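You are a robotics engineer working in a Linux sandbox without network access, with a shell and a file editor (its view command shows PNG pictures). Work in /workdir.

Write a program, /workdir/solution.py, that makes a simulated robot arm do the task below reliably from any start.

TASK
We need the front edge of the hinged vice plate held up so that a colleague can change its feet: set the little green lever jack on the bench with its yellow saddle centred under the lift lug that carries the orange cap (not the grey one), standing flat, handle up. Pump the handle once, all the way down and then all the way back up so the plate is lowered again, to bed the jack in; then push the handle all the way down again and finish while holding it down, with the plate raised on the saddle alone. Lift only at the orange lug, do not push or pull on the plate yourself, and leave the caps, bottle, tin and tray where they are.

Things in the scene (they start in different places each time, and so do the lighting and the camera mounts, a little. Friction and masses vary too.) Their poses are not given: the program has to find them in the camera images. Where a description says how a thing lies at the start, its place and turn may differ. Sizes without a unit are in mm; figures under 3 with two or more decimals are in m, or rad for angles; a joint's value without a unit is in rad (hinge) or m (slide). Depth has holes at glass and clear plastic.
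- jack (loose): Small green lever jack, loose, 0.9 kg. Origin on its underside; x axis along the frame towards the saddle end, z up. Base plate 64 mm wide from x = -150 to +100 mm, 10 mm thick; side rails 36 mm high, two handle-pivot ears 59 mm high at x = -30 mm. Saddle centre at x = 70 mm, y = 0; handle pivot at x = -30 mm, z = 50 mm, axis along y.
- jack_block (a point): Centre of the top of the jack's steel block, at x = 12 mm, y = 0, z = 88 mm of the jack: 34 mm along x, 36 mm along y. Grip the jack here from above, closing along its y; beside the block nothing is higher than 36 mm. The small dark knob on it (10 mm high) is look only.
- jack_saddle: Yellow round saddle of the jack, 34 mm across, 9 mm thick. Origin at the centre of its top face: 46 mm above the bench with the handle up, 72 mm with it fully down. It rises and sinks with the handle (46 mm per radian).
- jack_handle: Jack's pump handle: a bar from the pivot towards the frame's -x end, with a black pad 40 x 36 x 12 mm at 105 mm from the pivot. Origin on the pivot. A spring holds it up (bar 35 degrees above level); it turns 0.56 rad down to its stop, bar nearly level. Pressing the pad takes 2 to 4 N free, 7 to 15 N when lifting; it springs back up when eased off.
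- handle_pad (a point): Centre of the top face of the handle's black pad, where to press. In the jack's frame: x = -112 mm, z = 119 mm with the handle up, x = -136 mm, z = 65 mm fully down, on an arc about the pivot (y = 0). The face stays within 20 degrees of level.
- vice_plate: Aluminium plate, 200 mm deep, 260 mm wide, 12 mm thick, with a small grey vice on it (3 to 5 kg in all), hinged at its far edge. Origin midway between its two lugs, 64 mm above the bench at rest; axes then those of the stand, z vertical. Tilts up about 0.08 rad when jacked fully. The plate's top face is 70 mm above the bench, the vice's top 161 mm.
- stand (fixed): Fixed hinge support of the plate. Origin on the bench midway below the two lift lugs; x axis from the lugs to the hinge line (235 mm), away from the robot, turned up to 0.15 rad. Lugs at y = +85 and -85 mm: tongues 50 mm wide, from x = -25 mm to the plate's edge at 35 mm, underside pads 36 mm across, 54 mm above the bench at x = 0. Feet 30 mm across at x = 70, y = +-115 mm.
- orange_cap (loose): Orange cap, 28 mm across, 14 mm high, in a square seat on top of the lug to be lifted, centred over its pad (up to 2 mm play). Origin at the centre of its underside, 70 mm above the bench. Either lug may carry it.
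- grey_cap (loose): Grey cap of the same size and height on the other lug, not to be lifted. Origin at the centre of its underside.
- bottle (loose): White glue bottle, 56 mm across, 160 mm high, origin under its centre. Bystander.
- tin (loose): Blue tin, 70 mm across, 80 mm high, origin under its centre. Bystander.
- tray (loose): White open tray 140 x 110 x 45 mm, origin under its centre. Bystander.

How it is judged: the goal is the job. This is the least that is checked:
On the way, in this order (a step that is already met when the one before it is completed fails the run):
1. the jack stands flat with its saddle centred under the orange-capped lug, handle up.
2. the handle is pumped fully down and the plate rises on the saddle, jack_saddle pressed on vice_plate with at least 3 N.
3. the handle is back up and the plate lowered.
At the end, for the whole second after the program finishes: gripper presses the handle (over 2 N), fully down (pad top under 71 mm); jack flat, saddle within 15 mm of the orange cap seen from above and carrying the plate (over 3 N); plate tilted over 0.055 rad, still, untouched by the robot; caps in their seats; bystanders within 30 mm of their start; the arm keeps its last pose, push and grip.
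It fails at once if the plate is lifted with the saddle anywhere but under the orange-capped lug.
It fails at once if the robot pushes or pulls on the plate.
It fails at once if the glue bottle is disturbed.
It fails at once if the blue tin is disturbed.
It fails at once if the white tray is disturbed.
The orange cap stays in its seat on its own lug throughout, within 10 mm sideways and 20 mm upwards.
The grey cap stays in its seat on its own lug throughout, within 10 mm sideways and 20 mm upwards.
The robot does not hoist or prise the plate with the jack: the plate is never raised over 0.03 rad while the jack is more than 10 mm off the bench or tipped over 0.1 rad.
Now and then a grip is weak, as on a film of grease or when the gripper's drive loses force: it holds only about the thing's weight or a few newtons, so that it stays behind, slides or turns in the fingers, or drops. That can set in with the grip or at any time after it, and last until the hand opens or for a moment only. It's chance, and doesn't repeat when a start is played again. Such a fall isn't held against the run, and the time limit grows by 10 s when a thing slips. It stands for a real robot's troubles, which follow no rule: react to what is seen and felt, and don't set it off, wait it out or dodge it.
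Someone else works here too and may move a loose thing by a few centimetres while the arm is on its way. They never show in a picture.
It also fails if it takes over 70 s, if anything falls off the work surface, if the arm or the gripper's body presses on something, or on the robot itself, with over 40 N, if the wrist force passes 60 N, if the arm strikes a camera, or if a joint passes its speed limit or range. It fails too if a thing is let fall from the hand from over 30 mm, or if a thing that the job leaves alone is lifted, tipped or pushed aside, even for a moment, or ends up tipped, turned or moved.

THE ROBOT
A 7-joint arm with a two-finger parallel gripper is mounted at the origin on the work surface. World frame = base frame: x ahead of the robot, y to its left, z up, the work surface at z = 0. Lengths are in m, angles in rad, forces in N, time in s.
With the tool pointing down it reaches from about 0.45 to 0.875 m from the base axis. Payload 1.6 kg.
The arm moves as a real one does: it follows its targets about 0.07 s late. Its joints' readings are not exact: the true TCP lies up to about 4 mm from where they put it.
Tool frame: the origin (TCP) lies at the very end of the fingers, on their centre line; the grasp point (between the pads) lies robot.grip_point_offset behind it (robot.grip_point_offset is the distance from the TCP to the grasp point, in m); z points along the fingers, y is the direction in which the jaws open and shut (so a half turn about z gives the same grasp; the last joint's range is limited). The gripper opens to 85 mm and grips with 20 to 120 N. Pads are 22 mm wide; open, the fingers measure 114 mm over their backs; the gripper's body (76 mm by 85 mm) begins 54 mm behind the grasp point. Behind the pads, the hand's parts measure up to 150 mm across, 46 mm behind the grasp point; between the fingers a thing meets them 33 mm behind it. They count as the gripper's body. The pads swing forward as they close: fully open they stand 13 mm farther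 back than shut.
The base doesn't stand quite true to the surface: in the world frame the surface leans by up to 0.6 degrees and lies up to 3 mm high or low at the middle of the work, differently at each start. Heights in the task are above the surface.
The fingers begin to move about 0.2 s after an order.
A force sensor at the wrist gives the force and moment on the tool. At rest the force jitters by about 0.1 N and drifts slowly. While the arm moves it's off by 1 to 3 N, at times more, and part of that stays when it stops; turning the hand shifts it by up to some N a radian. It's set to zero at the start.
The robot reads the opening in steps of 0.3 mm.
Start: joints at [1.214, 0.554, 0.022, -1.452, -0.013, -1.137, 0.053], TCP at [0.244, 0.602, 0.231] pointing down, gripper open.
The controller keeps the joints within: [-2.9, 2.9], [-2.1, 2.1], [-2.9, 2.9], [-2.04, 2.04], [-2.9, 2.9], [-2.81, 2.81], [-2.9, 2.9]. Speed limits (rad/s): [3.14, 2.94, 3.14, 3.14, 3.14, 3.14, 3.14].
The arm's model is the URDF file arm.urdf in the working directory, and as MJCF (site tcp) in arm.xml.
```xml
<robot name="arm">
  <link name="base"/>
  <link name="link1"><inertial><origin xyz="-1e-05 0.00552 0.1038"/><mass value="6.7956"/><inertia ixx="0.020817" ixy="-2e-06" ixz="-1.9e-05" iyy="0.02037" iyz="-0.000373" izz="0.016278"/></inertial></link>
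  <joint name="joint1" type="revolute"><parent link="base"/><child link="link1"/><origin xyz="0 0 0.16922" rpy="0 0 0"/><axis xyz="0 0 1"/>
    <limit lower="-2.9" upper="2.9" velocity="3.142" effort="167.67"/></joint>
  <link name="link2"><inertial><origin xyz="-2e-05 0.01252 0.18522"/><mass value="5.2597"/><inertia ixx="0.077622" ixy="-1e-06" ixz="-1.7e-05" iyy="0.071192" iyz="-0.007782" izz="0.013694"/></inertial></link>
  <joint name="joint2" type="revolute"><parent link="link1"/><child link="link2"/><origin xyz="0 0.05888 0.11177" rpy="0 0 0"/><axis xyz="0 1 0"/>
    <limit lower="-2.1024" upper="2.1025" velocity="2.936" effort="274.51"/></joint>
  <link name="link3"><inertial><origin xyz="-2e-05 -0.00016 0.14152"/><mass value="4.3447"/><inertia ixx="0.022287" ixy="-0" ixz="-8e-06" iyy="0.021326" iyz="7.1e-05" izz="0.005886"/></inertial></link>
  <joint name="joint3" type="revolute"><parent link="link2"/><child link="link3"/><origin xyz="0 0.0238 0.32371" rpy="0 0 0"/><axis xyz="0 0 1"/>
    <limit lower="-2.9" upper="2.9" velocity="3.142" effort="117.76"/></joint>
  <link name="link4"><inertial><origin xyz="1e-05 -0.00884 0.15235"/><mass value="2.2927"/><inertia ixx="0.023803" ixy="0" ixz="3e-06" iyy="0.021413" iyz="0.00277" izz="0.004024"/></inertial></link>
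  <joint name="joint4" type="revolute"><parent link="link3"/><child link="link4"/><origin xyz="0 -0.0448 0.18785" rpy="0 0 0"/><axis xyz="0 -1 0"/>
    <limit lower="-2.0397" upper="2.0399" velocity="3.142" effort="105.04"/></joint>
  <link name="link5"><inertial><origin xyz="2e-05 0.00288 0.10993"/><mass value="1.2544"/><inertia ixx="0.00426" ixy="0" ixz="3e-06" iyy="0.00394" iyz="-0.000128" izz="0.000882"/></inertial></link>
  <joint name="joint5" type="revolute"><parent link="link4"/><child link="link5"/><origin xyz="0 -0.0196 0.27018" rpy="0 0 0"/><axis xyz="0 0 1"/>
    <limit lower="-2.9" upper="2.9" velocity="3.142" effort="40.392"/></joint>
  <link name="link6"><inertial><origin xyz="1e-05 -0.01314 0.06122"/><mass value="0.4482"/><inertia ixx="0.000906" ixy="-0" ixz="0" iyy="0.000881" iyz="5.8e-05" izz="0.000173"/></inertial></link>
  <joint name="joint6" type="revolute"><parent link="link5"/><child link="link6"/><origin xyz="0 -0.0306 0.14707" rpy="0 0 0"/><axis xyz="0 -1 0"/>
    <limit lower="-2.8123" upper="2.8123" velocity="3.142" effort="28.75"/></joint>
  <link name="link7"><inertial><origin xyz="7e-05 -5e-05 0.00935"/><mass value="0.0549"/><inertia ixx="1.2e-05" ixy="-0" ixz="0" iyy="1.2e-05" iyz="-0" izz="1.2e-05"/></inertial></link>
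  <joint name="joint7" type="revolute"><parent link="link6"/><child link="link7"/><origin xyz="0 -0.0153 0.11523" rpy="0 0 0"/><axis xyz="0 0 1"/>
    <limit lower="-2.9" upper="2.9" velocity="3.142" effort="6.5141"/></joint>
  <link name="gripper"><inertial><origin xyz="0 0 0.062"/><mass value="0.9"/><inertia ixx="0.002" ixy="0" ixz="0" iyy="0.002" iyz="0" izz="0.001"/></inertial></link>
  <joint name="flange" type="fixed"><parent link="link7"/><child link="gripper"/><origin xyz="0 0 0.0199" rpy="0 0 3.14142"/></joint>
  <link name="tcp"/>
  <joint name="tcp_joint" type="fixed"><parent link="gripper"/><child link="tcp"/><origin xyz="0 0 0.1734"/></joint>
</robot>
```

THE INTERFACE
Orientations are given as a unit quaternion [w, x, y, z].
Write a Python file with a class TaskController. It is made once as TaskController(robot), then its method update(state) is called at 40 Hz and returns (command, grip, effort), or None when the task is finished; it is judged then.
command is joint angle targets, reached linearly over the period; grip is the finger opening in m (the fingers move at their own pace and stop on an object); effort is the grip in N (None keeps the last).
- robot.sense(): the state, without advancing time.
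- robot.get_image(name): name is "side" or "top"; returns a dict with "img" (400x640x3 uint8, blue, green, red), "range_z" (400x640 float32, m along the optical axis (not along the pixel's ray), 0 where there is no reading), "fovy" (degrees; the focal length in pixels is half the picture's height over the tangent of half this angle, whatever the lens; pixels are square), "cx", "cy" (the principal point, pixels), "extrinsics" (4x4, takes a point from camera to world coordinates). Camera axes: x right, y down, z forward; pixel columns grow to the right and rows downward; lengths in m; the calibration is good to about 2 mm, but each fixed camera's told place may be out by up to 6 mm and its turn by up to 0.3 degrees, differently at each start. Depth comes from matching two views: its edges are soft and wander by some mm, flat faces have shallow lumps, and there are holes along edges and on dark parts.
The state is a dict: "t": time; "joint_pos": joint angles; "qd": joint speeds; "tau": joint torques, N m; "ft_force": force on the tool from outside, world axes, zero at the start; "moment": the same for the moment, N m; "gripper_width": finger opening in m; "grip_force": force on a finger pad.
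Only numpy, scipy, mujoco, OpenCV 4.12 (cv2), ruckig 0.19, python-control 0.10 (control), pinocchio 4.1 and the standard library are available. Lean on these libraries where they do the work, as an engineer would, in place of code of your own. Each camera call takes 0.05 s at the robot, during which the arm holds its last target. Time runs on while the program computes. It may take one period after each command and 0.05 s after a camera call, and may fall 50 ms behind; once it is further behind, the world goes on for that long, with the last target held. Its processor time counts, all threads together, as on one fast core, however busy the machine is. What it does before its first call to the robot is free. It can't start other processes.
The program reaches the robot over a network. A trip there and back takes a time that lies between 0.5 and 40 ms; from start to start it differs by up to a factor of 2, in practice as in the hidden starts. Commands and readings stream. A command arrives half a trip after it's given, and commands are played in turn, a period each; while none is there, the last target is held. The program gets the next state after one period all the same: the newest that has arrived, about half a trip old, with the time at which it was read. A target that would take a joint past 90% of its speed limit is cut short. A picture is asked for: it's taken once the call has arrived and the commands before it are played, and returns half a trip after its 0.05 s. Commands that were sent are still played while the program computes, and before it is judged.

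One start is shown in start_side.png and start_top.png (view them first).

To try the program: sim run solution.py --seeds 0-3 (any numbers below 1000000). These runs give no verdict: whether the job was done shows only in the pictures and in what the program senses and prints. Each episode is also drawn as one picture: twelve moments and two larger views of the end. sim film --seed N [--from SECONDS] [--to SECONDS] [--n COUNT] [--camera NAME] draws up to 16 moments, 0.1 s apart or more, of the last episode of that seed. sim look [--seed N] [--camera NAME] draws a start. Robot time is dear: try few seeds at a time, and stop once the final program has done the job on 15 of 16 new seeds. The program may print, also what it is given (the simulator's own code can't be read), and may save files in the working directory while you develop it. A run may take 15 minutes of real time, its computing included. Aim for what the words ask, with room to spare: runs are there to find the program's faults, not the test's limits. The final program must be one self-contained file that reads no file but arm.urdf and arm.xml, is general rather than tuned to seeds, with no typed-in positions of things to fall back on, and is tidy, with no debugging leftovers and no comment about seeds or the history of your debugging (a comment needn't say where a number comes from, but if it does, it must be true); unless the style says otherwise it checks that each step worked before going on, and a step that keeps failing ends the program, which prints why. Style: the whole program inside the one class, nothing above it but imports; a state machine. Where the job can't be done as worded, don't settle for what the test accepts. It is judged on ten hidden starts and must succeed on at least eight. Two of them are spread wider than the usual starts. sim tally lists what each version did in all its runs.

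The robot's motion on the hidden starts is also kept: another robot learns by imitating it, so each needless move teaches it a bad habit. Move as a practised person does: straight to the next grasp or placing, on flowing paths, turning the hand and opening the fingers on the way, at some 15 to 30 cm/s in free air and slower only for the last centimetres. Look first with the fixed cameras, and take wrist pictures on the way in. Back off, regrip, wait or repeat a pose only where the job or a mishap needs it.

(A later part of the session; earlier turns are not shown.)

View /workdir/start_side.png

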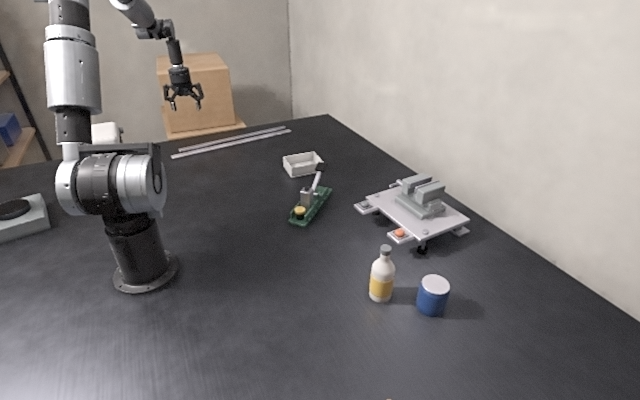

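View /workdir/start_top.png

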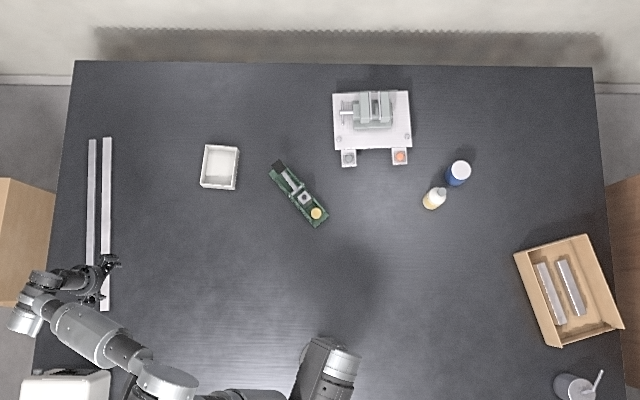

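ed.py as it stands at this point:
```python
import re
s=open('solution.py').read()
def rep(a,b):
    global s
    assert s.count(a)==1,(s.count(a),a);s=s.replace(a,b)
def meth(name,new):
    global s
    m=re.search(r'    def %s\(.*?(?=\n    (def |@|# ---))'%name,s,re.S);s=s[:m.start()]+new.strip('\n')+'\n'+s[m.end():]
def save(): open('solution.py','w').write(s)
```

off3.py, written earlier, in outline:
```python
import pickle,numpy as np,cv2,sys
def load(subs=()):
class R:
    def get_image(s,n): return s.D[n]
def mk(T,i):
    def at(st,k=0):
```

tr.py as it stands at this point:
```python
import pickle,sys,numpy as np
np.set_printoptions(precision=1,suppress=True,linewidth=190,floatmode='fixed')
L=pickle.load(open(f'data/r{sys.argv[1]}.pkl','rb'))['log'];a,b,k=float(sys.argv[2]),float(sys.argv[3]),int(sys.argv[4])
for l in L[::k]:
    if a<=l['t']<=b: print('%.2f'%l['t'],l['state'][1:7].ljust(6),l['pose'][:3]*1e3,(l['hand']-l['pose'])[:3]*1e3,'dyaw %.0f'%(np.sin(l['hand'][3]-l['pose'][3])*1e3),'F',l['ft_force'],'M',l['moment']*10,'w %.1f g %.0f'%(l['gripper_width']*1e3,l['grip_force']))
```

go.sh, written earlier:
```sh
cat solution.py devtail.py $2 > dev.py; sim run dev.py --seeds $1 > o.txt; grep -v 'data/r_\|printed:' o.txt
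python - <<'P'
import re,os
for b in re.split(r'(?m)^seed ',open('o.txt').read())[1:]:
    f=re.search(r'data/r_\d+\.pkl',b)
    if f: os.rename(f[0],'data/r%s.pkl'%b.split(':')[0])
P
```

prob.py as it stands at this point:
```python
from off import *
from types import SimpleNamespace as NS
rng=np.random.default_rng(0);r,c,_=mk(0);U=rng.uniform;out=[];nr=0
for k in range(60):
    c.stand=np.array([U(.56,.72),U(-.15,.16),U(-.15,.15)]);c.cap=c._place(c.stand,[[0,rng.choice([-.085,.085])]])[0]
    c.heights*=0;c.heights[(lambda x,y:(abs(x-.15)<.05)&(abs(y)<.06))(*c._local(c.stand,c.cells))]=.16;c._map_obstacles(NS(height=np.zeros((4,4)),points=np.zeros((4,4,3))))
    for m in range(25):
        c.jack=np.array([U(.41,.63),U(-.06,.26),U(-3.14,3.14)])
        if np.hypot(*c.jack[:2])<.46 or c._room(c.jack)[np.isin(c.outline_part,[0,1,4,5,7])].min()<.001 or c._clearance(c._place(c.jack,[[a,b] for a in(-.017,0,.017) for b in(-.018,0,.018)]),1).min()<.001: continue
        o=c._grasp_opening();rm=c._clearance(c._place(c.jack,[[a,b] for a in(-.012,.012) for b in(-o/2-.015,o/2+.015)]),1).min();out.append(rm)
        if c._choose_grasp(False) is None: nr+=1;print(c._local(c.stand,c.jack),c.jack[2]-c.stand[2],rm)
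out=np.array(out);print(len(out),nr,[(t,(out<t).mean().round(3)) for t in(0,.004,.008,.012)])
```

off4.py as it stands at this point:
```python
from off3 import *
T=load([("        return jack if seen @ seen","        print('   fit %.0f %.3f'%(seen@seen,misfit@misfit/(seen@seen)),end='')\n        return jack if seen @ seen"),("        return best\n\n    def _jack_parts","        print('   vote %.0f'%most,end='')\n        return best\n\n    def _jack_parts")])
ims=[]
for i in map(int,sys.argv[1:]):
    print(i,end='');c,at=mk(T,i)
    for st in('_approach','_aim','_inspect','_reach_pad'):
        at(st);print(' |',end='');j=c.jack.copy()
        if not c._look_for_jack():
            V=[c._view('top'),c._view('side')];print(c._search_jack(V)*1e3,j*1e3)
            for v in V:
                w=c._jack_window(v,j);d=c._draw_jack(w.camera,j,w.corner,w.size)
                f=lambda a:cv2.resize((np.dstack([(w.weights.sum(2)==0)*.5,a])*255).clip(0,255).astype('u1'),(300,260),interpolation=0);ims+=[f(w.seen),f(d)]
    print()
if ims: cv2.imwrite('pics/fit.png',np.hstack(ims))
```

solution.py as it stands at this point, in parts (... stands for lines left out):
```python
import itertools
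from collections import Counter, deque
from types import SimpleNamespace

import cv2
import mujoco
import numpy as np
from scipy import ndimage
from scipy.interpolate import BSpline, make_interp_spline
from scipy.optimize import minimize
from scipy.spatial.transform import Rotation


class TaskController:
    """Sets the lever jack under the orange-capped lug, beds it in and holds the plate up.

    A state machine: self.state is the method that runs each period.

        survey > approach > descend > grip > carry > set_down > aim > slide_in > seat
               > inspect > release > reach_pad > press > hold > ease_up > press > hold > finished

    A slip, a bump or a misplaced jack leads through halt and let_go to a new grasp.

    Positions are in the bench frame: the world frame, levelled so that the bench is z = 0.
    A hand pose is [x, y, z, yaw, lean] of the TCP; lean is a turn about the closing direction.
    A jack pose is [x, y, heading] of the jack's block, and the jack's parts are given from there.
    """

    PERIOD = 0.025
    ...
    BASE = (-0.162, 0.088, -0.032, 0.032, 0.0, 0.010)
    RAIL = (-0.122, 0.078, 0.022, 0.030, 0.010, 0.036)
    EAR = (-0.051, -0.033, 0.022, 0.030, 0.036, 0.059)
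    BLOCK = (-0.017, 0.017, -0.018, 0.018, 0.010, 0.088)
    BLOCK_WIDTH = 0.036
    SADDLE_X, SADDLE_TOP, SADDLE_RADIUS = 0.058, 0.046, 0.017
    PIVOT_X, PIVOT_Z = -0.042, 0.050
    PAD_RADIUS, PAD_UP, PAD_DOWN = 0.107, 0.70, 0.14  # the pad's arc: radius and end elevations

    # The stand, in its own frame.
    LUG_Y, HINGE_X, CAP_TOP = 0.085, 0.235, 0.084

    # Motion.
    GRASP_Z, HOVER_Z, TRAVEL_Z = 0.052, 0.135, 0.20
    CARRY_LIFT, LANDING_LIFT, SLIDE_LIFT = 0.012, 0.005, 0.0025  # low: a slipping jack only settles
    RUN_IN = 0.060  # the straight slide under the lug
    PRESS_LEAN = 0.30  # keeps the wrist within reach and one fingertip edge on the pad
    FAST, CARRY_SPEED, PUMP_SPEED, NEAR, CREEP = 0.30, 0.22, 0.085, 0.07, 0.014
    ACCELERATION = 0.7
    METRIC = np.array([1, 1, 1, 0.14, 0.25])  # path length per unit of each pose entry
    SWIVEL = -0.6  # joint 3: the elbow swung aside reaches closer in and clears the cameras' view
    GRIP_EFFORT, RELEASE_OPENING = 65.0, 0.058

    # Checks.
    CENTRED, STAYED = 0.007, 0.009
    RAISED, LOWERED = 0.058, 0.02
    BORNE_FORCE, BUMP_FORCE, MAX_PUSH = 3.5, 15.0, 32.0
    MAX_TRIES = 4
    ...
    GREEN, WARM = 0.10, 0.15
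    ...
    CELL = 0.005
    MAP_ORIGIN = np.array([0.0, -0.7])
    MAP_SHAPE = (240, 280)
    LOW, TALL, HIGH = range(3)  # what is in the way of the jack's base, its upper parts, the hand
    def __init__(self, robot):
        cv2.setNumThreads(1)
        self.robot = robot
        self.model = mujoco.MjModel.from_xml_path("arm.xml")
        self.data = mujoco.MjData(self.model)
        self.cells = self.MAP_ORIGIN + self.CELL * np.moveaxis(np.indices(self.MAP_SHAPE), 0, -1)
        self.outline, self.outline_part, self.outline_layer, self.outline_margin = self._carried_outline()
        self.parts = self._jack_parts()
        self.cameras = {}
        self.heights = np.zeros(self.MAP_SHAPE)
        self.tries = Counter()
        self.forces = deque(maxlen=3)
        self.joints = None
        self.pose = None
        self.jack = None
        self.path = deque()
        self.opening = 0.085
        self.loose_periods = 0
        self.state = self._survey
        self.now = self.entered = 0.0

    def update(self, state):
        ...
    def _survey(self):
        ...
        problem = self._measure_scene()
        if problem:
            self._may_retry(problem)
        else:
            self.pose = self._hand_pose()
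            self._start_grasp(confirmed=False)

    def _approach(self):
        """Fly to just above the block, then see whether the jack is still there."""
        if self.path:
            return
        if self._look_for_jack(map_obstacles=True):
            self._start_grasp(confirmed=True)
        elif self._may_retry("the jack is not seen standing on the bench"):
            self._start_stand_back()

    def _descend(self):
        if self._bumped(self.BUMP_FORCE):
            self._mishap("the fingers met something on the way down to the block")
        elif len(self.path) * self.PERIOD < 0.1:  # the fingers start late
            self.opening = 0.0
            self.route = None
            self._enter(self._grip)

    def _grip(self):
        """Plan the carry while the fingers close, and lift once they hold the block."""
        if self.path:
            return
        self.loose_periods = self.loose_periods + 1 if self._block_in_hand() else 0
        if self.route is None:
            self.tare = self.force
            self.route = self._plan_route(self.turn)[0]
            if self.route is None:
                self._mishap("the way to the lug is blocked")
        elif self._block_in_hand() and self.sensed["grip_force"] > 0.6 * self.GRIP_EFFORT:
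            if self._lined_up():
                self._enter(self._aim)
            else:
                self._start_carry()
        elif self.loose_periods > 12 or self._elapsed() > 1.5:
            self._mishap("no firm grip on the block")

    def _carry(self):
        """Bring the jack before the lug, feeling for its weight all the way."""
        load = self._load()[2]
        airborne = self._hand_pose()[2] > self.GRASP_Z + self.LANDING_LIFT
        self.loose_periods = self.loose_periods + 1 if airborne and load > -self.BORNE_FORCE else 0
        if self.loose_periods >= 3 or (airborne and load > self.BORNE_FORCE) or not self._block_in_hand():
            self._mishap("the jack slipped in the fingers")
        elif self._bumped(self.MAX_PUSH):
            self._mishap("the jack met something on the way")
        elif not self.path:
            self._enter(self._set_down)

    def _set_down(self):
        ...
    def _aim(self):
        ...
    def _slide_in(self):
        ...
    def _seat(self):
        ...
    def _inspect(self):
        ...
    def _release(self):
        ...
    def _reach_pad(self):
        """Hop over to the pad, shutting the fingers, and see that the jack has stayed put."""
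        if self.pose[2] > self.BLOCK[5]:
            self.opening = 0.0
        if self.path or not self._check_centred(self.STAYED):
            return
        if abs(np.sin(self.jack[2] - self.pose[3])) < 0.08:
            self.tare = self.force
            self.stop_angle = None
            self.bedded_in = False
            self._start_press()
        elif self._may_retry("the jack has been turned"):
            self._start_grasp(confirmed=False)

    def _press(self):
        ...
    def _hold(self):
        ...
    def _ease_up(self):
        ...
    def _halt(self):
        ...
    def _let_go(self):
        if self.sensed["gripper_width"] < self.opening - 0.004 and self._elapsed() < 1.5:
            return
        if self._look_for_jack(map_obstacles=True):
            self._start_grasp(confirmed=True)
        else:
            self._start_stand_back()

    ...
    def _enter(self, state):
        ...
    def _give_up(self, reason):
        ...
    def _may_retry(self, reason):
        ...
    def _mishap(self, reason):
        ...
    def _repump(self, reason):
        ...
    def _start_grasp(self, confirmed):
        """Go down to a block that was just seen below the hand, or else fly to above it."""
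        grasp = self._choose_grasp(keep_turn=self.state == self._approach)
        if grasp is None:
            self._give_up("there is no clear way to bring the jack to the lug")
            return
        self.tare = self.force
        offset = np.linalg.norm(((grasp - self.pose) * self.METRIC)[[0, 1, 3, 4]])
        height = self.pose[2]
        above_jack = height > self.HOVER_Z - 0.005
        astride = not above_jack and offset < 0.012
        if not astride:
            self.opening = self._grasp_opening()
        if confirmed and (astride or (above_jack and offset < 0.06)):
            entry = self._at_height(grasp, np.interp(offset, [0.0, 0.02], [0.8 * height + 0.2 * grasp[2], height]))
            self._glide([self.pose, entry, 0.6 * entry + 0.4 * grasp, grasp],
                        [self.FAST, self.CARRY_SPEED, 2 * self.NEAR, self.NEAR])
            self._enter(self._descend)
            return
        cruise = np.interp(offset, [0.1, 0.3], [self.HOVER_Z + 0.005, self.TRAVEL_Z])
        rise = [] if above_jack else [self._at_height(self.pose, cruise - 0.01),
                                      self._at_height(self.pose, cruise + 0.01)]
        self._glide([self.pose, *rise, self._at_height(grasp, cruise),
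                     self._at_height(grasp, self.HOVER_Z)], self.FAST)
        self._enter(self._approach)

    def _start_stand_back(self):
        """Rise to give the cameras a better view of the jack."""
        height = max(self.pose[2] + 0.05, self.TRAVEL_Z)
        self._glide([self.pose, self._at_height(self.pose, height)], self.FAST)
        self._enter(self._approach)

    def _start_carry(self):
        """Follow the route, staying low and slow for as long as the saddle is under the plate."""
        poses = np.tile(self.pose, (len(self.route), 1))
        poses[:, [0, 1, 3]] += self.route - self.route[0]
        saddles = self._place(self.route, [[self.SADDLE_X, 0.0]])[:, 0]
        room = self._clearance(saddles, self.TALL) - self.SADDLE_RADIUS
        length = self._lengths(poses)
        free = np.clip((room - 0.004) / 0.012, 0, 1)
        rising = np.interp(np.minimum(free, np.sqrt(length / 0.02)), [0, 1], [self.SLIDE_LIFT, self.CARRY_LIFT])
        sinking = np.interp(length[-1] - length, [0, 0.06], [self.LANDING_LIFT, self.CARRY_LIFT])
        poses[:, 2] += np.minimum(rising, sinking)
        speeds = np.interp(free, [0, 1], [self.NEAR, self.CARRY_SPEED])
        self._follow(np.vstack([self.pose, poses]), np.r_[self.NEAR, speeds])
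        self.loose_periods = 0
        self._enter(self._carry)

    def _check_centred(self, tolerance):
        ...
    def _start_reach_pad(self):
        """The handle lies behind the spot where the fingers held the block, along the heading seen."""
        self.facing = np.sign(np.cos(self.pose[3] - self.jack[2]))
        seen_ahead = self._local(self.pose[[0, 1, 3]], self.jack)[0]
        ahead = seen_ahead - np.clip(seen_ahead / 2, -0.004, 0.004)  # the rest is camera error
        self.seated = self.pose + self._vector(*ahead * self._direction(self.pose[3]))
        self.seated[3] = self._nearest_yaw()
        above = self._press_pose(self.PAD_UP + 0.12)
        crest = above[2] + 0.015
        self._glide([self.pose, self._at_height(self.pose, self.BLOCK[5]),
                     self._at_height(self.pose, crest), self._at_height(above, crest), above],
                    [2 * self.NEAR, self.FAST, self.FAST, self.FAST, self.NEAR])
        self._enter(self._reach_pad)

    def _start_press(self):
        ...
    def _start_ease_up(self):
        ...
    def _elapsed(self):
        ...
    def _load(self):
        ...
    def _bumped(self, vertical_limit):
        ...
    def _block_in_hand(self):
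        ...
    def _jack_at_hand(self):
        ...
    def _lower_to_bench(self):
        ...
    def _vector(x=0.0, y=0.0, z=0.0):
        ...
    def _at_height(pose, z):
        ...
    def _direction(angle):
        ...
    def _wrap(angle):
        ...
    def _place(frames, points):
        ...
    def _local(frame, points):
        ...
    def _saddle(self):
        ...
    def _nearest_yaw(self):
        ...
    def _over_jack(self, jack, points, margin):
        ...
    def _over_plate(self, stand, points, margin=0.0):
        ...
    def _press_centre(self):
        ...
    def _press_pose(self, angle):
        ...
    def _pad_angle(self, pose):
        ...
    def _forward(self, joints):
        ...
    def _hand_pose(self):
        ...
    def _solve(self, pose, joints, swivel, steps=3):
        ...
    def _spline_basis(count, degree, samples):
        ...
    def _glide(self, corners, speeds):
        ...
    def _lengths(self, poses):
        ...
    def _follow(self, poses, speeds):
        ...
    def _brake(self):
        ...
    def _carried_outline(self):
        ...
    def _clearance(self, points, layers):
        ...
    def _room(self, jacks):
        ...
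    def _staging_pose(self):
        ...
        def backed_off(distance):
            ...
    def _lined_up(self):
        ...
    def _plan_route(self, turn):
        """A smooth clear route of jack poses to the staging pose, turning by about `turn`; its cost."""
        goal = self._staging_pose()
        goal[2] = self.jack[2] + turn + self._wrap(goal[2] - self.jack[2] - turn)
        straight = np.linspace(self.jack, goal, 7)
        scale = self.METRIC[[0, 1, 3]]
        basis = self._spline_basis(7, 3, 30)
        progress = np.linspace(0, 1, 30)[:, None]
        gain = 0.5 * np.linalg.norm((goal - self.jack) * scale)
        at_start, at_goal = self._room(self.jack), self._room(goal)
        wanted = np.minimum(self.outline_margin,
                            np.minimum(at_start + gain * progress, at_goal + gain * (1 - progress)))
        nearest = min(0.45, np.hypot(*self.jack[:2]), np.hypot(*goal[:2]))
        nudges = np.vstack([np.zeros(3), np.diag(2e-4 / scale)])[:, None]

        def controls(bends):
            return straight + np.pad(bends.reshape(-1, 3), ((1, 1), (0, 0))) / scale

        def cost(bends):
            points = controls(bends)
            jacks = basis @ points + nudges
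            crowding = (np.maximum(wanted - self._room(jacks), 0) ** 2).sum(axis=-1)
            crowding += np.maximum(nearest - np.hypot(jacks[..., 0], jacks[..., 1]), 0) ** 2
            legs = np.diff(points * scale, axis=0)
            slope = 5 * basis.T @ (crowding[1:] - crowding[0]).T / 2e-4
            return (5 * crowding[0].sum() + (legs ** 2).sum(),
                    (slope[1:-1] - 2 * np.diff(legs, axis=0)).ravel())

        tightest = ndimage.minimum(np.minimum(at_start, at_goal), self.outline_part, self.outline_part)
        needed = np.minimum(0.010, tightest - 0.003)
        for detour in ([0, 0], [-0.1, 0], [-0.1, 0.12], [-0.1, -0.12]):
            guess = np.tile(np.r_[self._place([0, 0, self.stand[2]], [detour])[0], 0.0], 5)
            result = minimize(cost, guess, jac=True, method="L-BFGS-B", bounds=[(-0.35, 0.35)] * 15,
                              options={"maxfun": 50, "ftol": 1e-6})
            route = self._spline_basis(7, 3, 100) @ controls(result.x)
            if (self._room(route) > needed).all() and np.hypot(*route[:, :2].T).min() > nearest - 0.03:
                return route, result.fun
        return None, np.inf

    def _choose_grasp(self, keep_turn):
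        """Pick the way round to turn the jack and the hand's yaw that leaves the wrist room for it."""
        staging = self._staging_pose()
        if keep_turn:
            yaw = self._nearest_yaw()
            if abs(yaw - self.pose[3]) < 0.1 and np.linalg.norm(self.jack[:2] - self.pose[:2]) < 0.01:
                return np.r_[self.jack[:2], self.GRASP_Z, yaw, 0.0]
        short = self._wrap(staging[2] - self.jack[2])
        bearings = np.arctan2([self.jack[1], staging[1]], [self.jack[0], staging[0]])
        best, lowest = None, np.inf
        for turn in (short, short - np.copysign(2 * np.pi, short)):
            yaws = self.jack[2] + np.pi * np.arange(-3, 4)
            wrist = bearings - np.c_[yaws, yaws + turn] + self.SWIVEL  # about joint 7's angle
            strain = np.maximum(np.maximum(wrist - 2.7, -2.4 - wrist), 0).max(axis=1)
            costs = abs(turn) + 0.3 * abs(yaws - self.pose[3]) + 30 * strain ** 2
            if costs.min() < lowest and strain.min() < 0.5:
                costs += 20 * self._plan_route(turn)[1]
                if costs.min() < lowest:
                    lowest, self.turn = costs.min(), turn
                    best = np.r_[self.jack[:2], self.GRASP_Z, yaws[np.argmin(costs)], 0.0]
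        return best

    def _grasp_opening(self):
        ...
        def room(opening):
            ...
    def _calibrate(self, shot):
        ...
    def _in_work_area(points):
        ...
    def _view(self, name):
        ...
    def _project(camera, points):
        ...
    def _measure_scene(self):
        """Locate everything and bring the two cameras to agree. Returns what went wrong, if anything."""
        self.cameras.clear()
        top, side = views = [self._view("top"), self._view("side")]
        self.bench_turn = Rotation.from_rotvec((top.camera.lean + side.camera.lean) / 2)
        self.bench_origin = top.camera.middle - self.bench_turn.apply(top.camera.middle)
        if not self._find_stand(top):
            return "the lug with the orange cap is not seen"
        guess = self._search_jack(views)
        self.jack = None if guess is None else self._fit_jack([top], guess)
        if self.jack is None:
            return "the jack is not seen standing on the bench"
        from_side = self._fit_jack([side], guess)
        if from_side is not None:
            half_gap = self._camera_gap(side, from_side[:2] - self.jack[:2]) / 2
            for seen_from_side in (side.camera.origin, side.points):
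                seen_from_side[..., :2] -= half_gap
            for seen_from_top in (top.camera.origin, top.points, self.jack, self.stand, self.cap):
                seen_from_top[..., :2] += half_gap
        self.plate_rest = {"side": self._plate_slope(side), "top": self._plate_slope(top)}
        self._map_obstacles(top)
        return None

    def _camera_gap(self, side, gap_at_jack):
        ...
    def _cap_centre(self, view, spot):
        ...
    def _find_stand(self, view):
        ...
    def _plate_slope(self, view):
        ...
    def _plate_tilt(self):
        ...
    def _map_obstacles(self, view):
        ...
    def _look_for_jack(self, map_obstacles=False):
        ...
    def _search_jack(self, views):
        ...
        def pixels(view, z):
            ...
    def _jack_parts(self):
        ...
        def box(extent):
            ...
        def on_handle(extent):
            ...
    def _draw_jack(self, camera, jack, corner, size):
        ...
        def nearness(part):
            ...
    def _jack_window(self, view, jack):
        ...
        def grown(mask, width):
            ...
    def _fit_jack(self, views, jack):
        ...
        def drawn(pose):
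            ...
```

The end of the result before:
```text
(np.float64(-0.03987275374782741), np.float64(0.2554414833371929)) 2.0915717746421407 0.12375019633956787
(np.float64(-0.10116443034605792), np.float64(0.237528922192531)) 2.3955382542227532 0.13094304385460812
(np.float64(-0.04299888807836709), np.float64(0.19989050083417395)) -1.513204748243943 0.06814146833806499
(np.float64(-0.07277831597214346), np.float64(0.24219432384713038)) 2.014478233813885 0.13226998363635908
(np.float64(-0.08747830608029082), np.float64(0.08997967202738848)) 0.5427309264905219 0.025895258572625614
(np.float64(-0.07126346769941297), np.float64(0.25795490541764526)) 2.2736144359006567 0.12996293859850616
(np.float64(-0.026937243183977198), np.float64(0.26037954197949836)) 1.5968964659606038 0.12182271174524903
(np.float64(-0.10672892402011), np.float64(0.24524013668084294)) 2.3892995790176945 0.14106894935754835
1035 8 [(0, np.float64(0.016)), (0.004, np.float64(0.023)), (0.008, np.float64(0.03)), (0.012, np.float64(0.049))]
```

```bash
cd /workdir; cat > e9.py <<'E'
from ed import *
blk='''        tightest = ndimage.minimum(np.minimum(at_start, at_goal), self.outline_part, self.outline_part)
        needed = np.minimum(0.010, tightest - 0.003)
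'''
rep(blk,"")
rep("        nearest = min(0.45,",blk+"        nearest = min(0.45,")
rep('''            crowding = (np.maximum(wanted - self._room(jacks), 0) ** 2).sum(axis=-1)
''','''            room = self._room(jacks)
            crowding = (np.maximum(wanted - room, 0) ** 2).sum(axis=-1)
            crowding += 30 * (np.maximum(needed + 0.003 - room, 0) ** 2).sum(axis=-1)
''')
rep('''        for detour in ([0, 0], [-0.1, 0], [-0.1, 0.12], [-0.1, -0.12]):
            guess = np.tile(np.r_[self._place([0, 0, self.stand[2]], [detour])[0], 0.0], 5)
''','''        detours = np.vstack([self._place([0, 0, self.stand[2]], [[0, 0], [-0.1, 0], [-0.1, 0.12], [-0.1, -0.12]]),
                             self._place([0, 0, self.jack[2]], [[0.12, 0], [-0.12, 0]])])
        for detour in detours:
            guess = np.tile(np.r_[detour, 0.0], 5)
''')
rep('"maxfun": 50','"maxfun": 90')
meth('_grasp_opening','''
    def _finger_room(self, jack):
        """The room each side of a finger, and the opening that makes it greatest."""
        def room(opening):
            backs = list(itertools.product([-0.012, 0.0, 0.012], [-opening / 2 - 0.015, opening / 2 + 0.015]))
            outside = self._clearance(self._place(jack, backs), self.TALL).min()
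            return min(outside, (opening - self.BLOCK_WIDTH) / 2)
        return max((room(opening), opening) for opening in np.linspace(0.052, 0.072, 6))
''')
rep('''        self.tare = self.force
        offset =''','''        room, opening = self._finger_room(self.jack)
        self.cramped = room < self.FINGER_ROOM
        if self.cramped:
            grasp[2] = self.PINCH_Z
        self.tare = self.force
        offset =''')
rep("self.opening = self._grasp_opening()","self.opening = opening")
rep('''            if self._lined_up():
''','''            if self.cramped:
                self._start_drag()
            elif self._lined_up():
''')
rep('''    def _carry(self):''','''    def _drag(self):
        if self._bumped(self.MAX_PUSH):
            self._mishap("the jack met something on the way")
        elif not self.path:
            self._enter(self._halt)

    def _carry(self):''')
rep('''    def _start_carry(self):''','''    def _start_drag(self):
        """Draw the jack along its route by the top of its block, until a full grip has room."""
        if self._may_retry("the block stands too close to the plate for a full grip"):
            roomy = [self._finger_room(jack)[0] > self.FINGER_ROOM + 0.009 for jack in self.route]
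            self._follow(self._route_poses()[:max(np.argmax(roomy + [True]), 2)], self.NEAR)
            self._enter(self._drag)

    def _start_carry(self):''')
rep('''        poses = np.tile(self.pose, (len(self.route), 1))
        poses[:, [0, 1, 3]] += self.route - self.route[0]
''','''        poses = self._route_poses()
''')
rep('''    def _choose_grasp(self''','''    def _route_poses(self):
        """The hand poses that take the gripped jack along its route."""
        poses = np.tile(self.pose, (len(self.route), 1))
        poses[:, [0, 1, 3]] += self.route - self.route[0]
        return poses

    def _choose_grasp(self''')
rep("    CARRY_LIFT, LANDING","    PINCH_Z, FINGER_ROOM = 0.075, 0.006  # with less room, the fingers stay above the plate\n    CARRY_LIFT, LANDING")
rep("    A slip, a bump or a misplaced jack leads through halt and let_go to a new grasp.\n","    A slip, a bump or a misplaced jack leads through halt and let_go to a new grasp. So does drag,\n    which frees a jack that stands too close to the plate for the fingers.\n")
save()
E
python e9.py; sed -i 's/o=c._grasp_opening()/o=c._finger_room(c.jack)[1]/' prob.py; export OMP_NUM_THREADS=1; python prob.py & python stress.py 1; wait
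cat > inj.py <<'E'

_B3=TaskController
class TaskController(_B3):
    j0=None
    def _finger_room(s,j):
        r,o=super()._finger_room(j)
        if s.j0 is None: s.j0=j.copy()
        return (0,.052) if np.linalg.norm(j[:2]-s.j0[:2])<.035 else (r,o)
E
bash go.sh 16 "inj.py truth.py"; bash go.sh 15 truth.py
```

```text
(np.float64(-0.03987275374782741), np.float64(0.2554414833371929)) 2.0915717746421407 0.12375019633956787
(np.float64(-0.08747830608029082), np.float64(0.08997967202738848)) 0.5427309264905219 0.025895258572625614
(np.float64(-0.07126346769941297), np.float64(0.25795490541764526)) 2.2736144359006567 0.12996293859850616
(np.float64(-0.026937243183977198), np.float64(0.26037954197949836)) 1.5968964659606038 0.12182271174524903
(np.float64(-0.10672892402011), np.float64(0.24524013668084294)) 2.3892995790176945 0.14106894935754835
1035 5 [(0, np.float64(0.016)), (0.004, np.float64(0.023)), (0.008, np.float64(0.03)), (0.012, np.float64(0.049))]
bad [ 1.512  0.27   0.806  0.027  0.001 -0.009  1.672] [0.568 0.165 1.089] [ 0.47  -0.195 -0.583]
bad [ 1.784 18.285  1.513  0.006  0.048  0.132  2.327] [ 0.479 -0.051  2.182] [ 0.638  0.236 -0.145]
[[ 0.49   0.109  0.601  0.004  0.001 -0.009  0.002]
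 [ 0.547  0.378  0.602  0.005  0.021  0.034  0.134]
 [ 1.23   0.41   0.606  0.011  0.074  0.166  1.387]
 [ 1.795  0.43   1.08   0.034  0.087  0.374  2.938]
 [ 2.078 18.285  1.513  0.121  0.088  0.58   3.291]]
seed 16: stopped at 3.68 s: the force at the wrist passed 60 N (3.68 s)
  peaks (forces smoothed over 0.04 s; joint_speed as a share of its limit): {'wrist_N': 61.99, 'joint_speed': 0.18}; upsets: ['jack was moved 20 mm at 1.9 s']
    2.72 look _approach True jack-hand [ 18.5  -6.7 -44.8] cap-saddle [ 101.2 -101.6]
    3.6 s: the fingers met something on the way down to the block; trying again.
seed 16 drawn, picture: /workdir/pics/film_41_16.png
1 run
seed 15: ran (18.82 s, 0.06 s of it while the program computed)
  peaks (forces smoothed over 0.04 s; joint_speed as a share of its limit): {'wrist_N': 25.04, 'joint_speed': 0.38}
    3.36 look _approach True jack-hand [ 0.7 -0.5  2.1] cap-saddle [43.3 39.7]
    6.53 look _aim True jack-hand [ -1.5  -2.1 -14.6] cap-saddle [61.2 -4.3]
    7.97 look _inspect True jack-hand [ -4.6  -5.3 -45.2] cap-saddle [3.3 5. ]
    9.66 look _reach_pad True jack-hand [122.8 -23.7  33.4] cap-saddle [1.3 0.5]
    12.03 tilt 0.081 F 25.6 lift 12.8 stop None
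    13.21 tilt -0.004 F 1.5 lift 12.8 stop 0.073
    14.77 tilt 0.084 F 24.5 lift 13.0 stop 0.073
    Done: the jack is bedded in and holds the plate up at the orange lug.
    TRUTH cap-saddle [ 0.3 -2.5] heading-hand 20
seed 15 drawn, picture: /workdir/pics/film_42_15.png
1 run
```

```bash
cd /workdir; cat > off5.py <<'E'
from off3 import *
from scipy.optimize import least_squares
im=np.zeros((700,1200,3),'u1')
for k,i in enumerate((1,2,4,5,6,7,8,9,10,11,12,13,14,15,16)):
    c,at=mk(load(),i);o=[]
    for st in('_approach','_aim','_inspect'):
        h=at(st);c._look_for_jack();v=c._view('side');P=v.points.reshape(-1,3)-h[:3];P=P[(np.hypot(P[:,0],P[:,1])<.08)&(P[:,2]>0)&(P[:,2]<.33)]
        e=h[:2]-v.camera.origin[:2];e/=np.linalg.norm(e);a=P[:,:2]@e;b=P[:,:2]@[e[1],-e[0]]
        if st=='_aim' and i in(7,6):
            x0=160+600*(i==6);col=cv2.applyColorMap(((a+.06)/.09*255).clip(0,255).astype('u1')[:,None],cv2.COLORMAP_TURBO)[:,0]
            for aa,bb,z,cc in zip(a,b,P[:,2],col):
                cv2.circle(im,(int(x0+bb*2000),int(690-z*2000)),2,cc.tolist(),-1)
                if abs(bb)<.008: cv2.circle(im,(int(x0+320+aa*2000),int(690-z*2000)),1,(255,255,255),-1)
            cv2.line(im,(x0+320,0),(x0+320,700),(0,255,0))
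        for z0,z1,R in((.145,.17,.037),(.2,.24,.02)):
            Q=P[(P[:,2]>z0)&(P[:,2]<z1)&(np.hypot(a,b)<R+.02),:2]
            s=least_squares(lambda x:np.linalg.norm(Q-x,axis=1)-R,[0,0],loss='cauchy',f_scale=.002);o.append(s.x*1e3)
        if st!='_approach': o.append('J%s'%((c.jack[:2]-h[:2])*1e3))
        o.append('|')
    print(i,*o)
for z in range(0,340,20): cv2.putText(im,str(z),(0,694-z*2),0,.4,(255,255,255))
cv2.imwrite('pics/fit.png',im)
E
python off5.py
```

View /workdir/pics/fit.png

```text
1 [ 2.0  2.9] [-0.0  1.9] | [ 0.6  3.5] [ 0.4 -1.0] J[ 0.8  1.2] | [ 1.8  0.9] [-2.6  0.7] J[-0.0  0.0] |
2 [ 7.8  1.8] [ 5.2 -3.5] | [ 7.7  0.8] [ 5.8 -2.2] J[ 1.2  2.8] | [ 8.7  0.5] [ 5.2 -1.1] J[ 0.9  2.9] |
4 [ 0.5  0.1] [ 0.2 -2.7] | [ 0.1 -1.2] [-1.3 -4.0] J[-5.9 -2.1] | [ 2.4  1.7] [-2.4 -2.0] J[-4.7 -2.0] |
5 [ 1.8 -0.5] [ 1.5 -3.7] | [ 2.5  0.3] [ 1.5 -2.1] J[-3.1 -5.1] | [ 1.6  1.6] [-1.1 -3.1] J[-1.7 -6.5] |
6 [ 4.9  1.0] [-1.2 -1.8] | [ 2.3  0.3] [ 2.4 -3.0] J[ 2.1 -6.3] | [ 2.4 -0.4] [ 1.1 -1.9] J[ 2.5 -7.9] |
7 [ 3.1 -0.9] [-4.4 -3.2] | [-3.2  1.0] [-2.8 -3.8] J[-1.7 -2.8] | [-1.3  0.2] [-1.4 -3.8] J[-2.1 -4.0] |
8 [ 3.7 -3.7] [ 2.5 -6.3] | [ 6.1 -3.2] [ 6.4 -8.6] J[10.6 -8.0] | [ 2.6 -3.0] [ 3.3 -4.7] J[ 9.4 -8.4] |
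9 [ 3.0  3.2] [ 2.3  0.3] | [ 4.4  2.6] [ 1.8 -0.0] J[ 4.1  1.4] | [ 2.6  3.1] [ 3.6  0.5] J[ 5.3  0.6] |
10 [ 1.9  1.7] [ 3.2 -0.6] | [ 1.9  1.4] [ 2.4 -2.0] J[-0.0  1.2] | [ 1.7  1.4] [ 0.6 -1.0] J[ 0.1 -0.1] |
11 [ 1.5 -2.1] [-0.8 -5.5] | [ 0.7 -3.2] [-0.8 -5.0] J[-6.6 -1.6] | [-0.2 -0.2] [-1.9 -2.8] J[-6.7 -1.9] |
12 [-0.1  4.0] [-1.4  1.7] | [-0.6  5.4] [-3.5  0.6] J[-0.9  1.4] | [-0.1  5.3] [-1.8 -1.2] J[-0.2 -0.1] |
13 [ 3.1  0.5] [ 0.8 -0.7] | [-0.2  0.8] [ 0.2 -2.1] J[-0.8 -1.0] | [ 1.5  0.7] [-1.1 -2.1] J[ 0.0 -2.7] |
14 [ 1.2  0.9] [-3.4  1.3] | [ 4.5 -1.8] [-1.5 -0.8] J[-4.1 -3.2] | [-1.4  2.1] [-2.2  0.3] J[-3.8 -5.0] |
15 [ 2.6 -0.2] [ 0.0  0.6] | [ 1.6  4.6] [-0.4 -0.5] J[-1.8 -1.8] | [ 3.0  2.9] [ 1.2 -3.1] J[-5.0 -5.3] |
16 [ 1.7 -2.1] [-1.3 -6.2] | [ 1.6 -5.4] [-0.2 -6.9] J[-0.9 -8.6] | [ 2.2 -5.4] [-0.6 -7.2] J[ -1.3 -11.3] |
```

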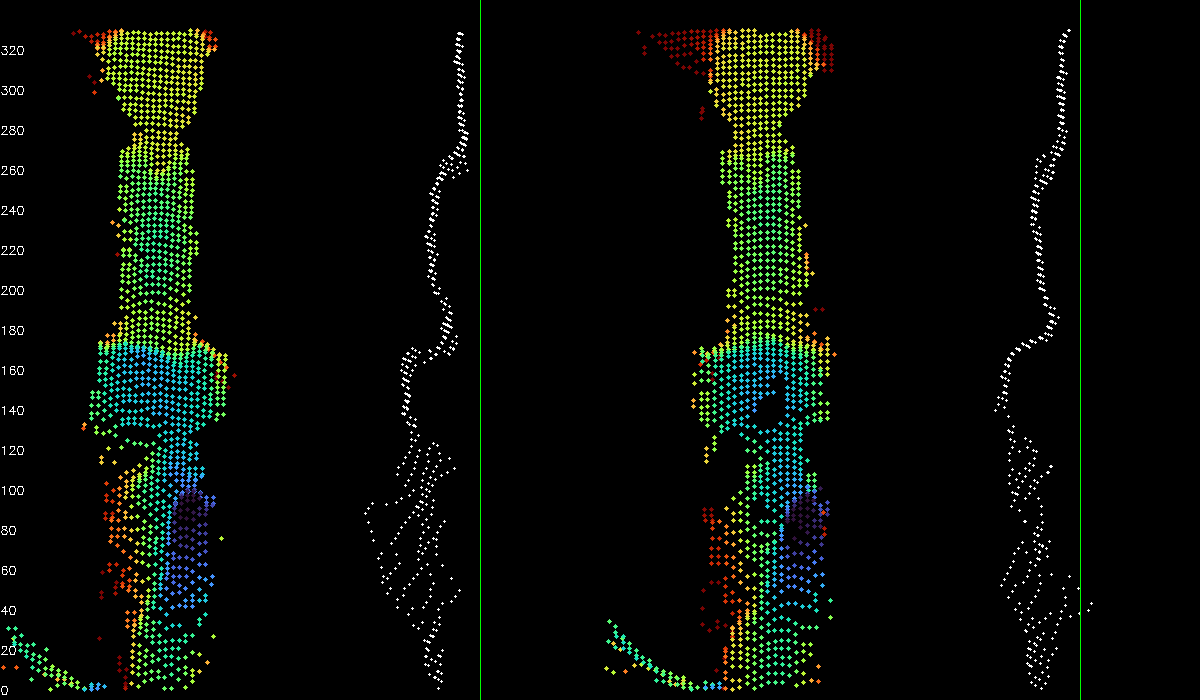

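```bash
cd /workdir; cat > e10.py <<'E'
from ed import *
rep("import minimize","import least_squares, minimize")
meth('_approach','''
    def _approach(self):
        """Fly to just above the block, then see whether the jack is still there."""
        if self.path:
            return
        if self._look_for_jack():
            self._register_wrist(self.views["side"])
            self._map_obstacles(self.views["top"])
            self._start_grasp(confirmed=True)
        elif self._may_retry("the jack is not seen standing on the bench"):
            self._start_stand_back()
''')
rep('''        if self._look_for_jack(map_obstacles=True):
''','''        if self._look_for_jack():
            self._map_obstacles(self.views["top"])
''')
meth('_look_for_jack','''
    def _register_wrist(self, view):
        """Shift the arm's frame so that the round wrist lies where the camera sees it."""
        radius = 0.020
        self.sensed = self.robot.sense()
        hand = self._hand_pose()
        points = view.points[abs(view.height - hand[2] - 0.225) < 0.025][:, :2] - hand[:2]
        points = points[np.linalg.norm(points, axis=1) < 2 * radius]
        if self.registered or len(points) < 60:
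            return
        offset = least_squares(lambda centre: np.linalg.norm(points - centre, axis=1) - radius,
                               np.zeros(2), loss="cauchy", f_scale=0.002).x.clip(-0.008, 0.008)
        self.bench_origin[:2] -= offset
        self.pose = self.pose + self._vector(*offset)
        self.registered = True

    def _look_for_jack(self):
        self.views = {name: self._view(name) for name in ("top", "side")}
        guess = self._search_jack(self.views.values())
        jack = None if guess is None else self._fit_jack(self.views.values(), guess)
        if jack is not None:
            self.jack = jack
        return jack is not None
''')
rep("        self.jack = None\n","        self.jack = None\n        self.registered = False\n")
rep("        self.opening = 0.085\n","        self.opening = 0.085\n        self.least_opening = self.RELEASE_OPENING\n")
rep("np.linspace(0.052, 0.072, 6)","np.linspace(self.least_opening, self.GRASP_OPENING, 5)")
rep("GRIP_EFFORT, RELEASE_OPENING = 65.0, 0.058","GRIP_EFFORT, GRASP_OPENING, RELEASE_OPENING = 65.0, 0.075, 0.058")
rep('''            self._mishap("the fingers met''','''            self.least_opening = min(self.least_opening + 0.008, self.GRASP_OPENING)
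            self._mishap("the fingers met''')
rep('''            self._glide([self.pose, entry, 0.6 * entry + 0.4 * grasp, grasp],
                        [self.FAST, self.CARRY_SPEED, 2 * self.NEAR, self.NEAR])
''','''            speeds = [self.FAST, self.CARRY_SPEED, 2 * self.NEAR, self.NEAR]
            tight = room < 0.014 and not astride
            self._glide([self.pose, entry, 0.6 * entry + 0.4 * grasp, grasp], speeds,
                        wary_below=self.BLOCK[5] + 0.003 if tight else 0.0)
''')
meth('_glide','''
    def _glide(self, corners, speeds, wary_below=0.0):
        """Move from the first pose to the last, rounding the corners; feel the way below a height."""
        basis = self._spline_basis(len(corners), min(2, len(corners) - 1), 120)
        poses, speeds = basis @ np.array(corners), basis @ np.broadcast_to(speeds, len(corners))
        self._follow(poses, np.where(poses[:, 2] < wary_below, 1.4 * self.CREEP, speeds))
''')
rep("        if self._bumped(self.BUMP_FORCE):","        if self._bumped(2 * self.BORNE_FORCE):")
rep("0.075, 0.006  #","0.075, 0.005  #")
rep("        best, lowest = None, np.inf\n","""        reaches = np.hypot([self.jack[0], staging[0]], [self.jack[1], staging[1]])
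        least_wrist = -np.interp(reaches, [0.42, 0.50], [2.55, 3.0])  # further out, the elbow can give way
        best, lowest = None, np.inf
""")
rep("wrist - 2.7, -2.4 - wrist","wrist - 2.6, least_wrist - wrist")
rep("self.seated[3] = self._nearest_yaw()","self.seated[3] = (self.pose[3] + self._nearest_yaw()) / 2")
rep("where the fingers held the block, along the heading seen.","where the fingers held the block; sight refines that spot.")
save()
E
python e10.py; export OMP_NUM_THREADS=1; python stress.py 2 & python stress.py 1; wait
sed -i 's/(0,.052)/(0,s.least_opening)/' inj.py; bash go.sh 16 "inj.py truth.py"; python tr.py 16 3.2 7.6 6
```

```text
bad [1.562 0.225 0.712 0.021 0.022 0.003 0.755] [ 0.487 -0.137 -1.462] [ 0.491 -0.14  -0.707]
bad [2.399 0.416 1.129 0.021 0.021 0.211 2.305] [ 0.573  0.103 -2.286] [0.426 0.009 0.019]
bad [2.356 0.431 1.215 0.015 0.066 0.274 1.441] [ 0.451  0.173 -1.258] [0.413 0.01  0.183]
bad [1.543 4.053 1.237 0.011 0.086 0.091 0.212] [ 0.437 -0.142 -0.012] [ 0.409 -0.004  0.2  ]
bad [2.685 0.427 1.13  0.028 0.026 0.303 0.616] [ 0.475  0.183 -0.484] [0.416 0.087 0.132]
no route [0.603 0.053 2.03 ] [ 0.713 -0.182  0.087]
[[0.491 0.086 0.6   0.004 0.008 0.003 0.011]
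 [0.585 0.382 0.602 0.004 0.022 0.035 0.139]
 [1.316 0.413 0.607 0.011 0.068 0.183 1.536]
 [1.757 0.43  1.052 0.036 0.087 0.374 3.112]
 [2.685 4.053 1.343 0.221 0.088 0.536 3.712]]
bad [ 1.512  0.27   0.806  0.027  0.001 -0.009  1.672] [0.568 0.165 1.089] [ 0.47  -0.195 -0.583]
[[ 0.49   0.109  0.601  0.004  0.001 -0.009  0.002]
 [ 0.547  0.378  0.602  0.004  0.021  0.034  0.134]
 [ 1.259  0.41   0.606  0.01   0.074  0.166  1.387]
 [ 1.726  0.43   1.035  0.034  0.087  0.374  2.938]
 [ 2.078  0.434  1.249  0.125  0.088  0.58   3.291]]
seed 16: ran (23.46 s)
  peaks (forces smoothed over 0.04 s; joint_speed as a share of its limit): {'wrist_N': 26.4, 'joint_speed': 0.46}; upsets: ['jack was moved 20 mm at 1.9 s']
    2.72 look _approach True jack-hand [ 18.7  -6.6 -41.5] cap-saddle [ 101.1 -101.5]
    4.8 s: the block stands too close to the plate for a full grip; trying again.
    6.46 look _let_go True jack-hand [ 3.6  3.4 19.6] cap-saddle [ 132.4 -150.7]
    7.3 s: the block stands too close to the plate for a full grip; trying again.
    8.03 look _let_go True jack-hand [  4.8   4.2 -20.9] cap-saddle [ 129.3 -161.9]
    11.81 look _aim True jack-hand [ 11.8  -0.9 -18.3] cap-saddle [48.2  0.8]
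    13.07 look _inspect True jack-hand [ 11.   -4.3 -36.9] cap-saddle [0.8 4.5]
    14.73 look _reach_pad True jack-hand [128.1  -9.2 -15.8] cap-saddle [2.1 4.5]
    16.60 tilt 0.081 F 26.2 lift 12.2 stop None
    17.77 tilt 0.004 F 0.9 lift 12.2 stop 0.142
    19.36 tilt 0.087 F 26.4 lift 12.6 stop 0.142
    Done: the jack is bedded in and holds the plate up at the orange lug.
    TRUTH cap-saddle [2.4 0.7] heading-hand -14
seed 16 drawn, picture: /workdir/pics/film_43_16.png
1 run
3.31 descen [529.3 103.6 115.4] [-2.8  1.0 15.1] dyaw 9 F [-0.5  1.6  0.9] M [ 0.7 -0.3 -0.5] w 58.1 g 0
3.46 descen [529.3 103.6  96.5] [ 0.8  0.1 14.0] dyaw 0 F [-1.3  0.6  0.6] M [ 0.5  0.4 -0.5] w 58.1 g 0
3.61 descen [529.3 103.6  89.5] [-0.7  0.2  3.1] dyaw -0 F [-1.5  0.8 -0.3] M [ 0.4  0.7 -0.4] w 58.1 g 0
3.76 descen [529.3 103.6  86.6] [-0.4  0.9  1.2] dyaw 1 F [-1.4  0.8  0.2] M [ 0.5  0.6 -0.4] w 58.1 g 0
3.91 descen [529.3 103.6  83.6] [0.3 0.8 3.0] dyaw 1 F [-1.6  0.5  0.4] M [ 0.5  0.6 -0.4] w 58.1 g 0
4.06 descen [529.3 103.6  80.7] [0.1 0.5 2.7] dyaw 1 F [-1.7  0.9 -0.3] M [ 0.5  0.6 -0.4] w 58.1 g 0
4.21 descen [529.3 103.6  77.7] [0.0 0.2 2.4] dyaw 0 F [-1.2  0.7 -0.0] M [ 0.5  0.6 -0.5] w 58.1 g 0
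4.36 descen [529.3 103.6  75.2] [0.0 0.1 1.9] dyaw 0 F [-1.3  1.3  0.0] M [ 0.5  0.6 -0.4] w 58.1 g 0
4.51 grip   [529.3 103.6  75.0] [-0.1 -0.0 -0.1] dyaw -0 F [-1.3  0.9 -0.1] M [ 0.5  0.6 -0.5] w 58.1 g 0
4.66 grip   [529.3 103.6  75.0] [-0.1 -0.1 -0.3] dyaw -0 F [-1.6  0.9 -0.1] M [ 0.5  0.6 -0.4] w 53.2 g 0
4.81 drag   [529.1 103.7  75.0] [ 0.4 -0.4  0.2] dyaw 2 F [-2.0  4.6 15.1] M [6.4 3.3 0.1] w 34.4 g 65
4.96 drag   [524.8 107.1  75.0] [ 4.7 -3.9  0.2] dyaw 25 F [-0.5  1.6  7.8] M [1.3 0.2 1.4] w 34.4 g 65
5.11 drag   [518.1 112.1  75.0] [ 7.6 -6.9  0.2] dyaw 34 F [0.8 0.0 6.1] M [-2.1 -2.8  0.1] w 34.4 g 65
5.26 drag   [511.5 116.8  75.0] [ 7.0 -6.5  0.2] dyaw 36 F [ 0.8 -1.1  4.8] M [-3.0 -1.8  0.2] w 34.4 g 65
5.41 drag   [505.1 121.2  75.0] [ 7.0 -6.0  0.2] dyaw 39 F [ 0.2 -0.6  4.5] M [-3.5 -1.5  0.4] w 34.4 g 65
5.56 drag   [498.8 125.1  75.0] [ 6.9 -5.6  0.3] dyaw 41 F [1.0 0.5 6.4] M [-4.0 -1.2  0.6] w 34.4 g 65
5.71 drag   [492.8 128.5  75.0] [ 6.7 -5.0  0.3] dyaw 44 F [1.1 0.3 6.5] M [-4.3 -0.7  0.9] w 34.4 g 65
5.86 drag   [487.3 131.2  75.0] [ 6.2 -4.5  0.3] dyaw 45 F [1.1 0.7 6.6] M [-4.0 -0.3  0.9] w 34.4 g 65
6.01 drag   [485.7 131.9  75.0] [ 2.6 -2.8  0.4] dyaw 10 F [0.2 1.9 3.9] M [-2.2  0.4  0.6] w 34.4 g 65
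6.16 let_go [485.7 131.9  75.0] [ 1.1 -2.3  0.4] dyaw -3 F [-0.0 -0.3  5.3] M [-5.8  1.4  0.5] w 34.4 g 65
6.31 let_go [485.7 131.9  75.0] [ 0.9 -2.1  0.2] dyaw -4 F [-1.1  0.2 -3.3] M [-1.5  0.9 -1.1] w 35.8 g 18
6.46 let_go [485.7 132.0  75.0] [-0.0 -0.7 -0.3] dyaw -2 F [-1.4  1.0  0.0] M [ 0.7  0.7 -0.5] w 56.9 g 0
6.78 descen [488.3 134.5  75.0] [-2.8 -2.5 -0.3] dyaw -15 F [-1.1  1.1 -0.3] M [ 0.7  0.5 -0.5] w 58.1 g 0
6.92 grip   [489.3 135.3  75.0] [-0.8 -0.4  0.6] dyaw -4 F [-0.8  0.9  0.3] M [ 0.8  0.4 -0.4] w 58.1 g 0
7.08 grip   [489.3 135.3  75.0] [-0.2  0.4  0.0] dyaw 0 F [-1.2  1.4 -0.1] M [ 0.7  0.6 -0.4] w 58.1 g 0
7.22 grip   [489.3 135.3  75.0] [-0.6  0.2 -0.0] dyaw 1 F [-2.5  0.3  1.2] M [-1.6  2.7 -0.6] w 38.4 g 1
7.38 drag   [488.1 136.6  75.0] [ 0.9 -1.0  0.4] dyaw 12 F [-3.0  0.4  6.0] M [-1.8  4.5 -0.9] w 34.4 g 65
7.53 drag   [485.6 139.6  75.0] [ 3.1 -2.2  0.4] dyaw 19 F [-0.2 -1.5  8.6] M [-4.1 -1.2  0.7] w 34.4 g 65
```

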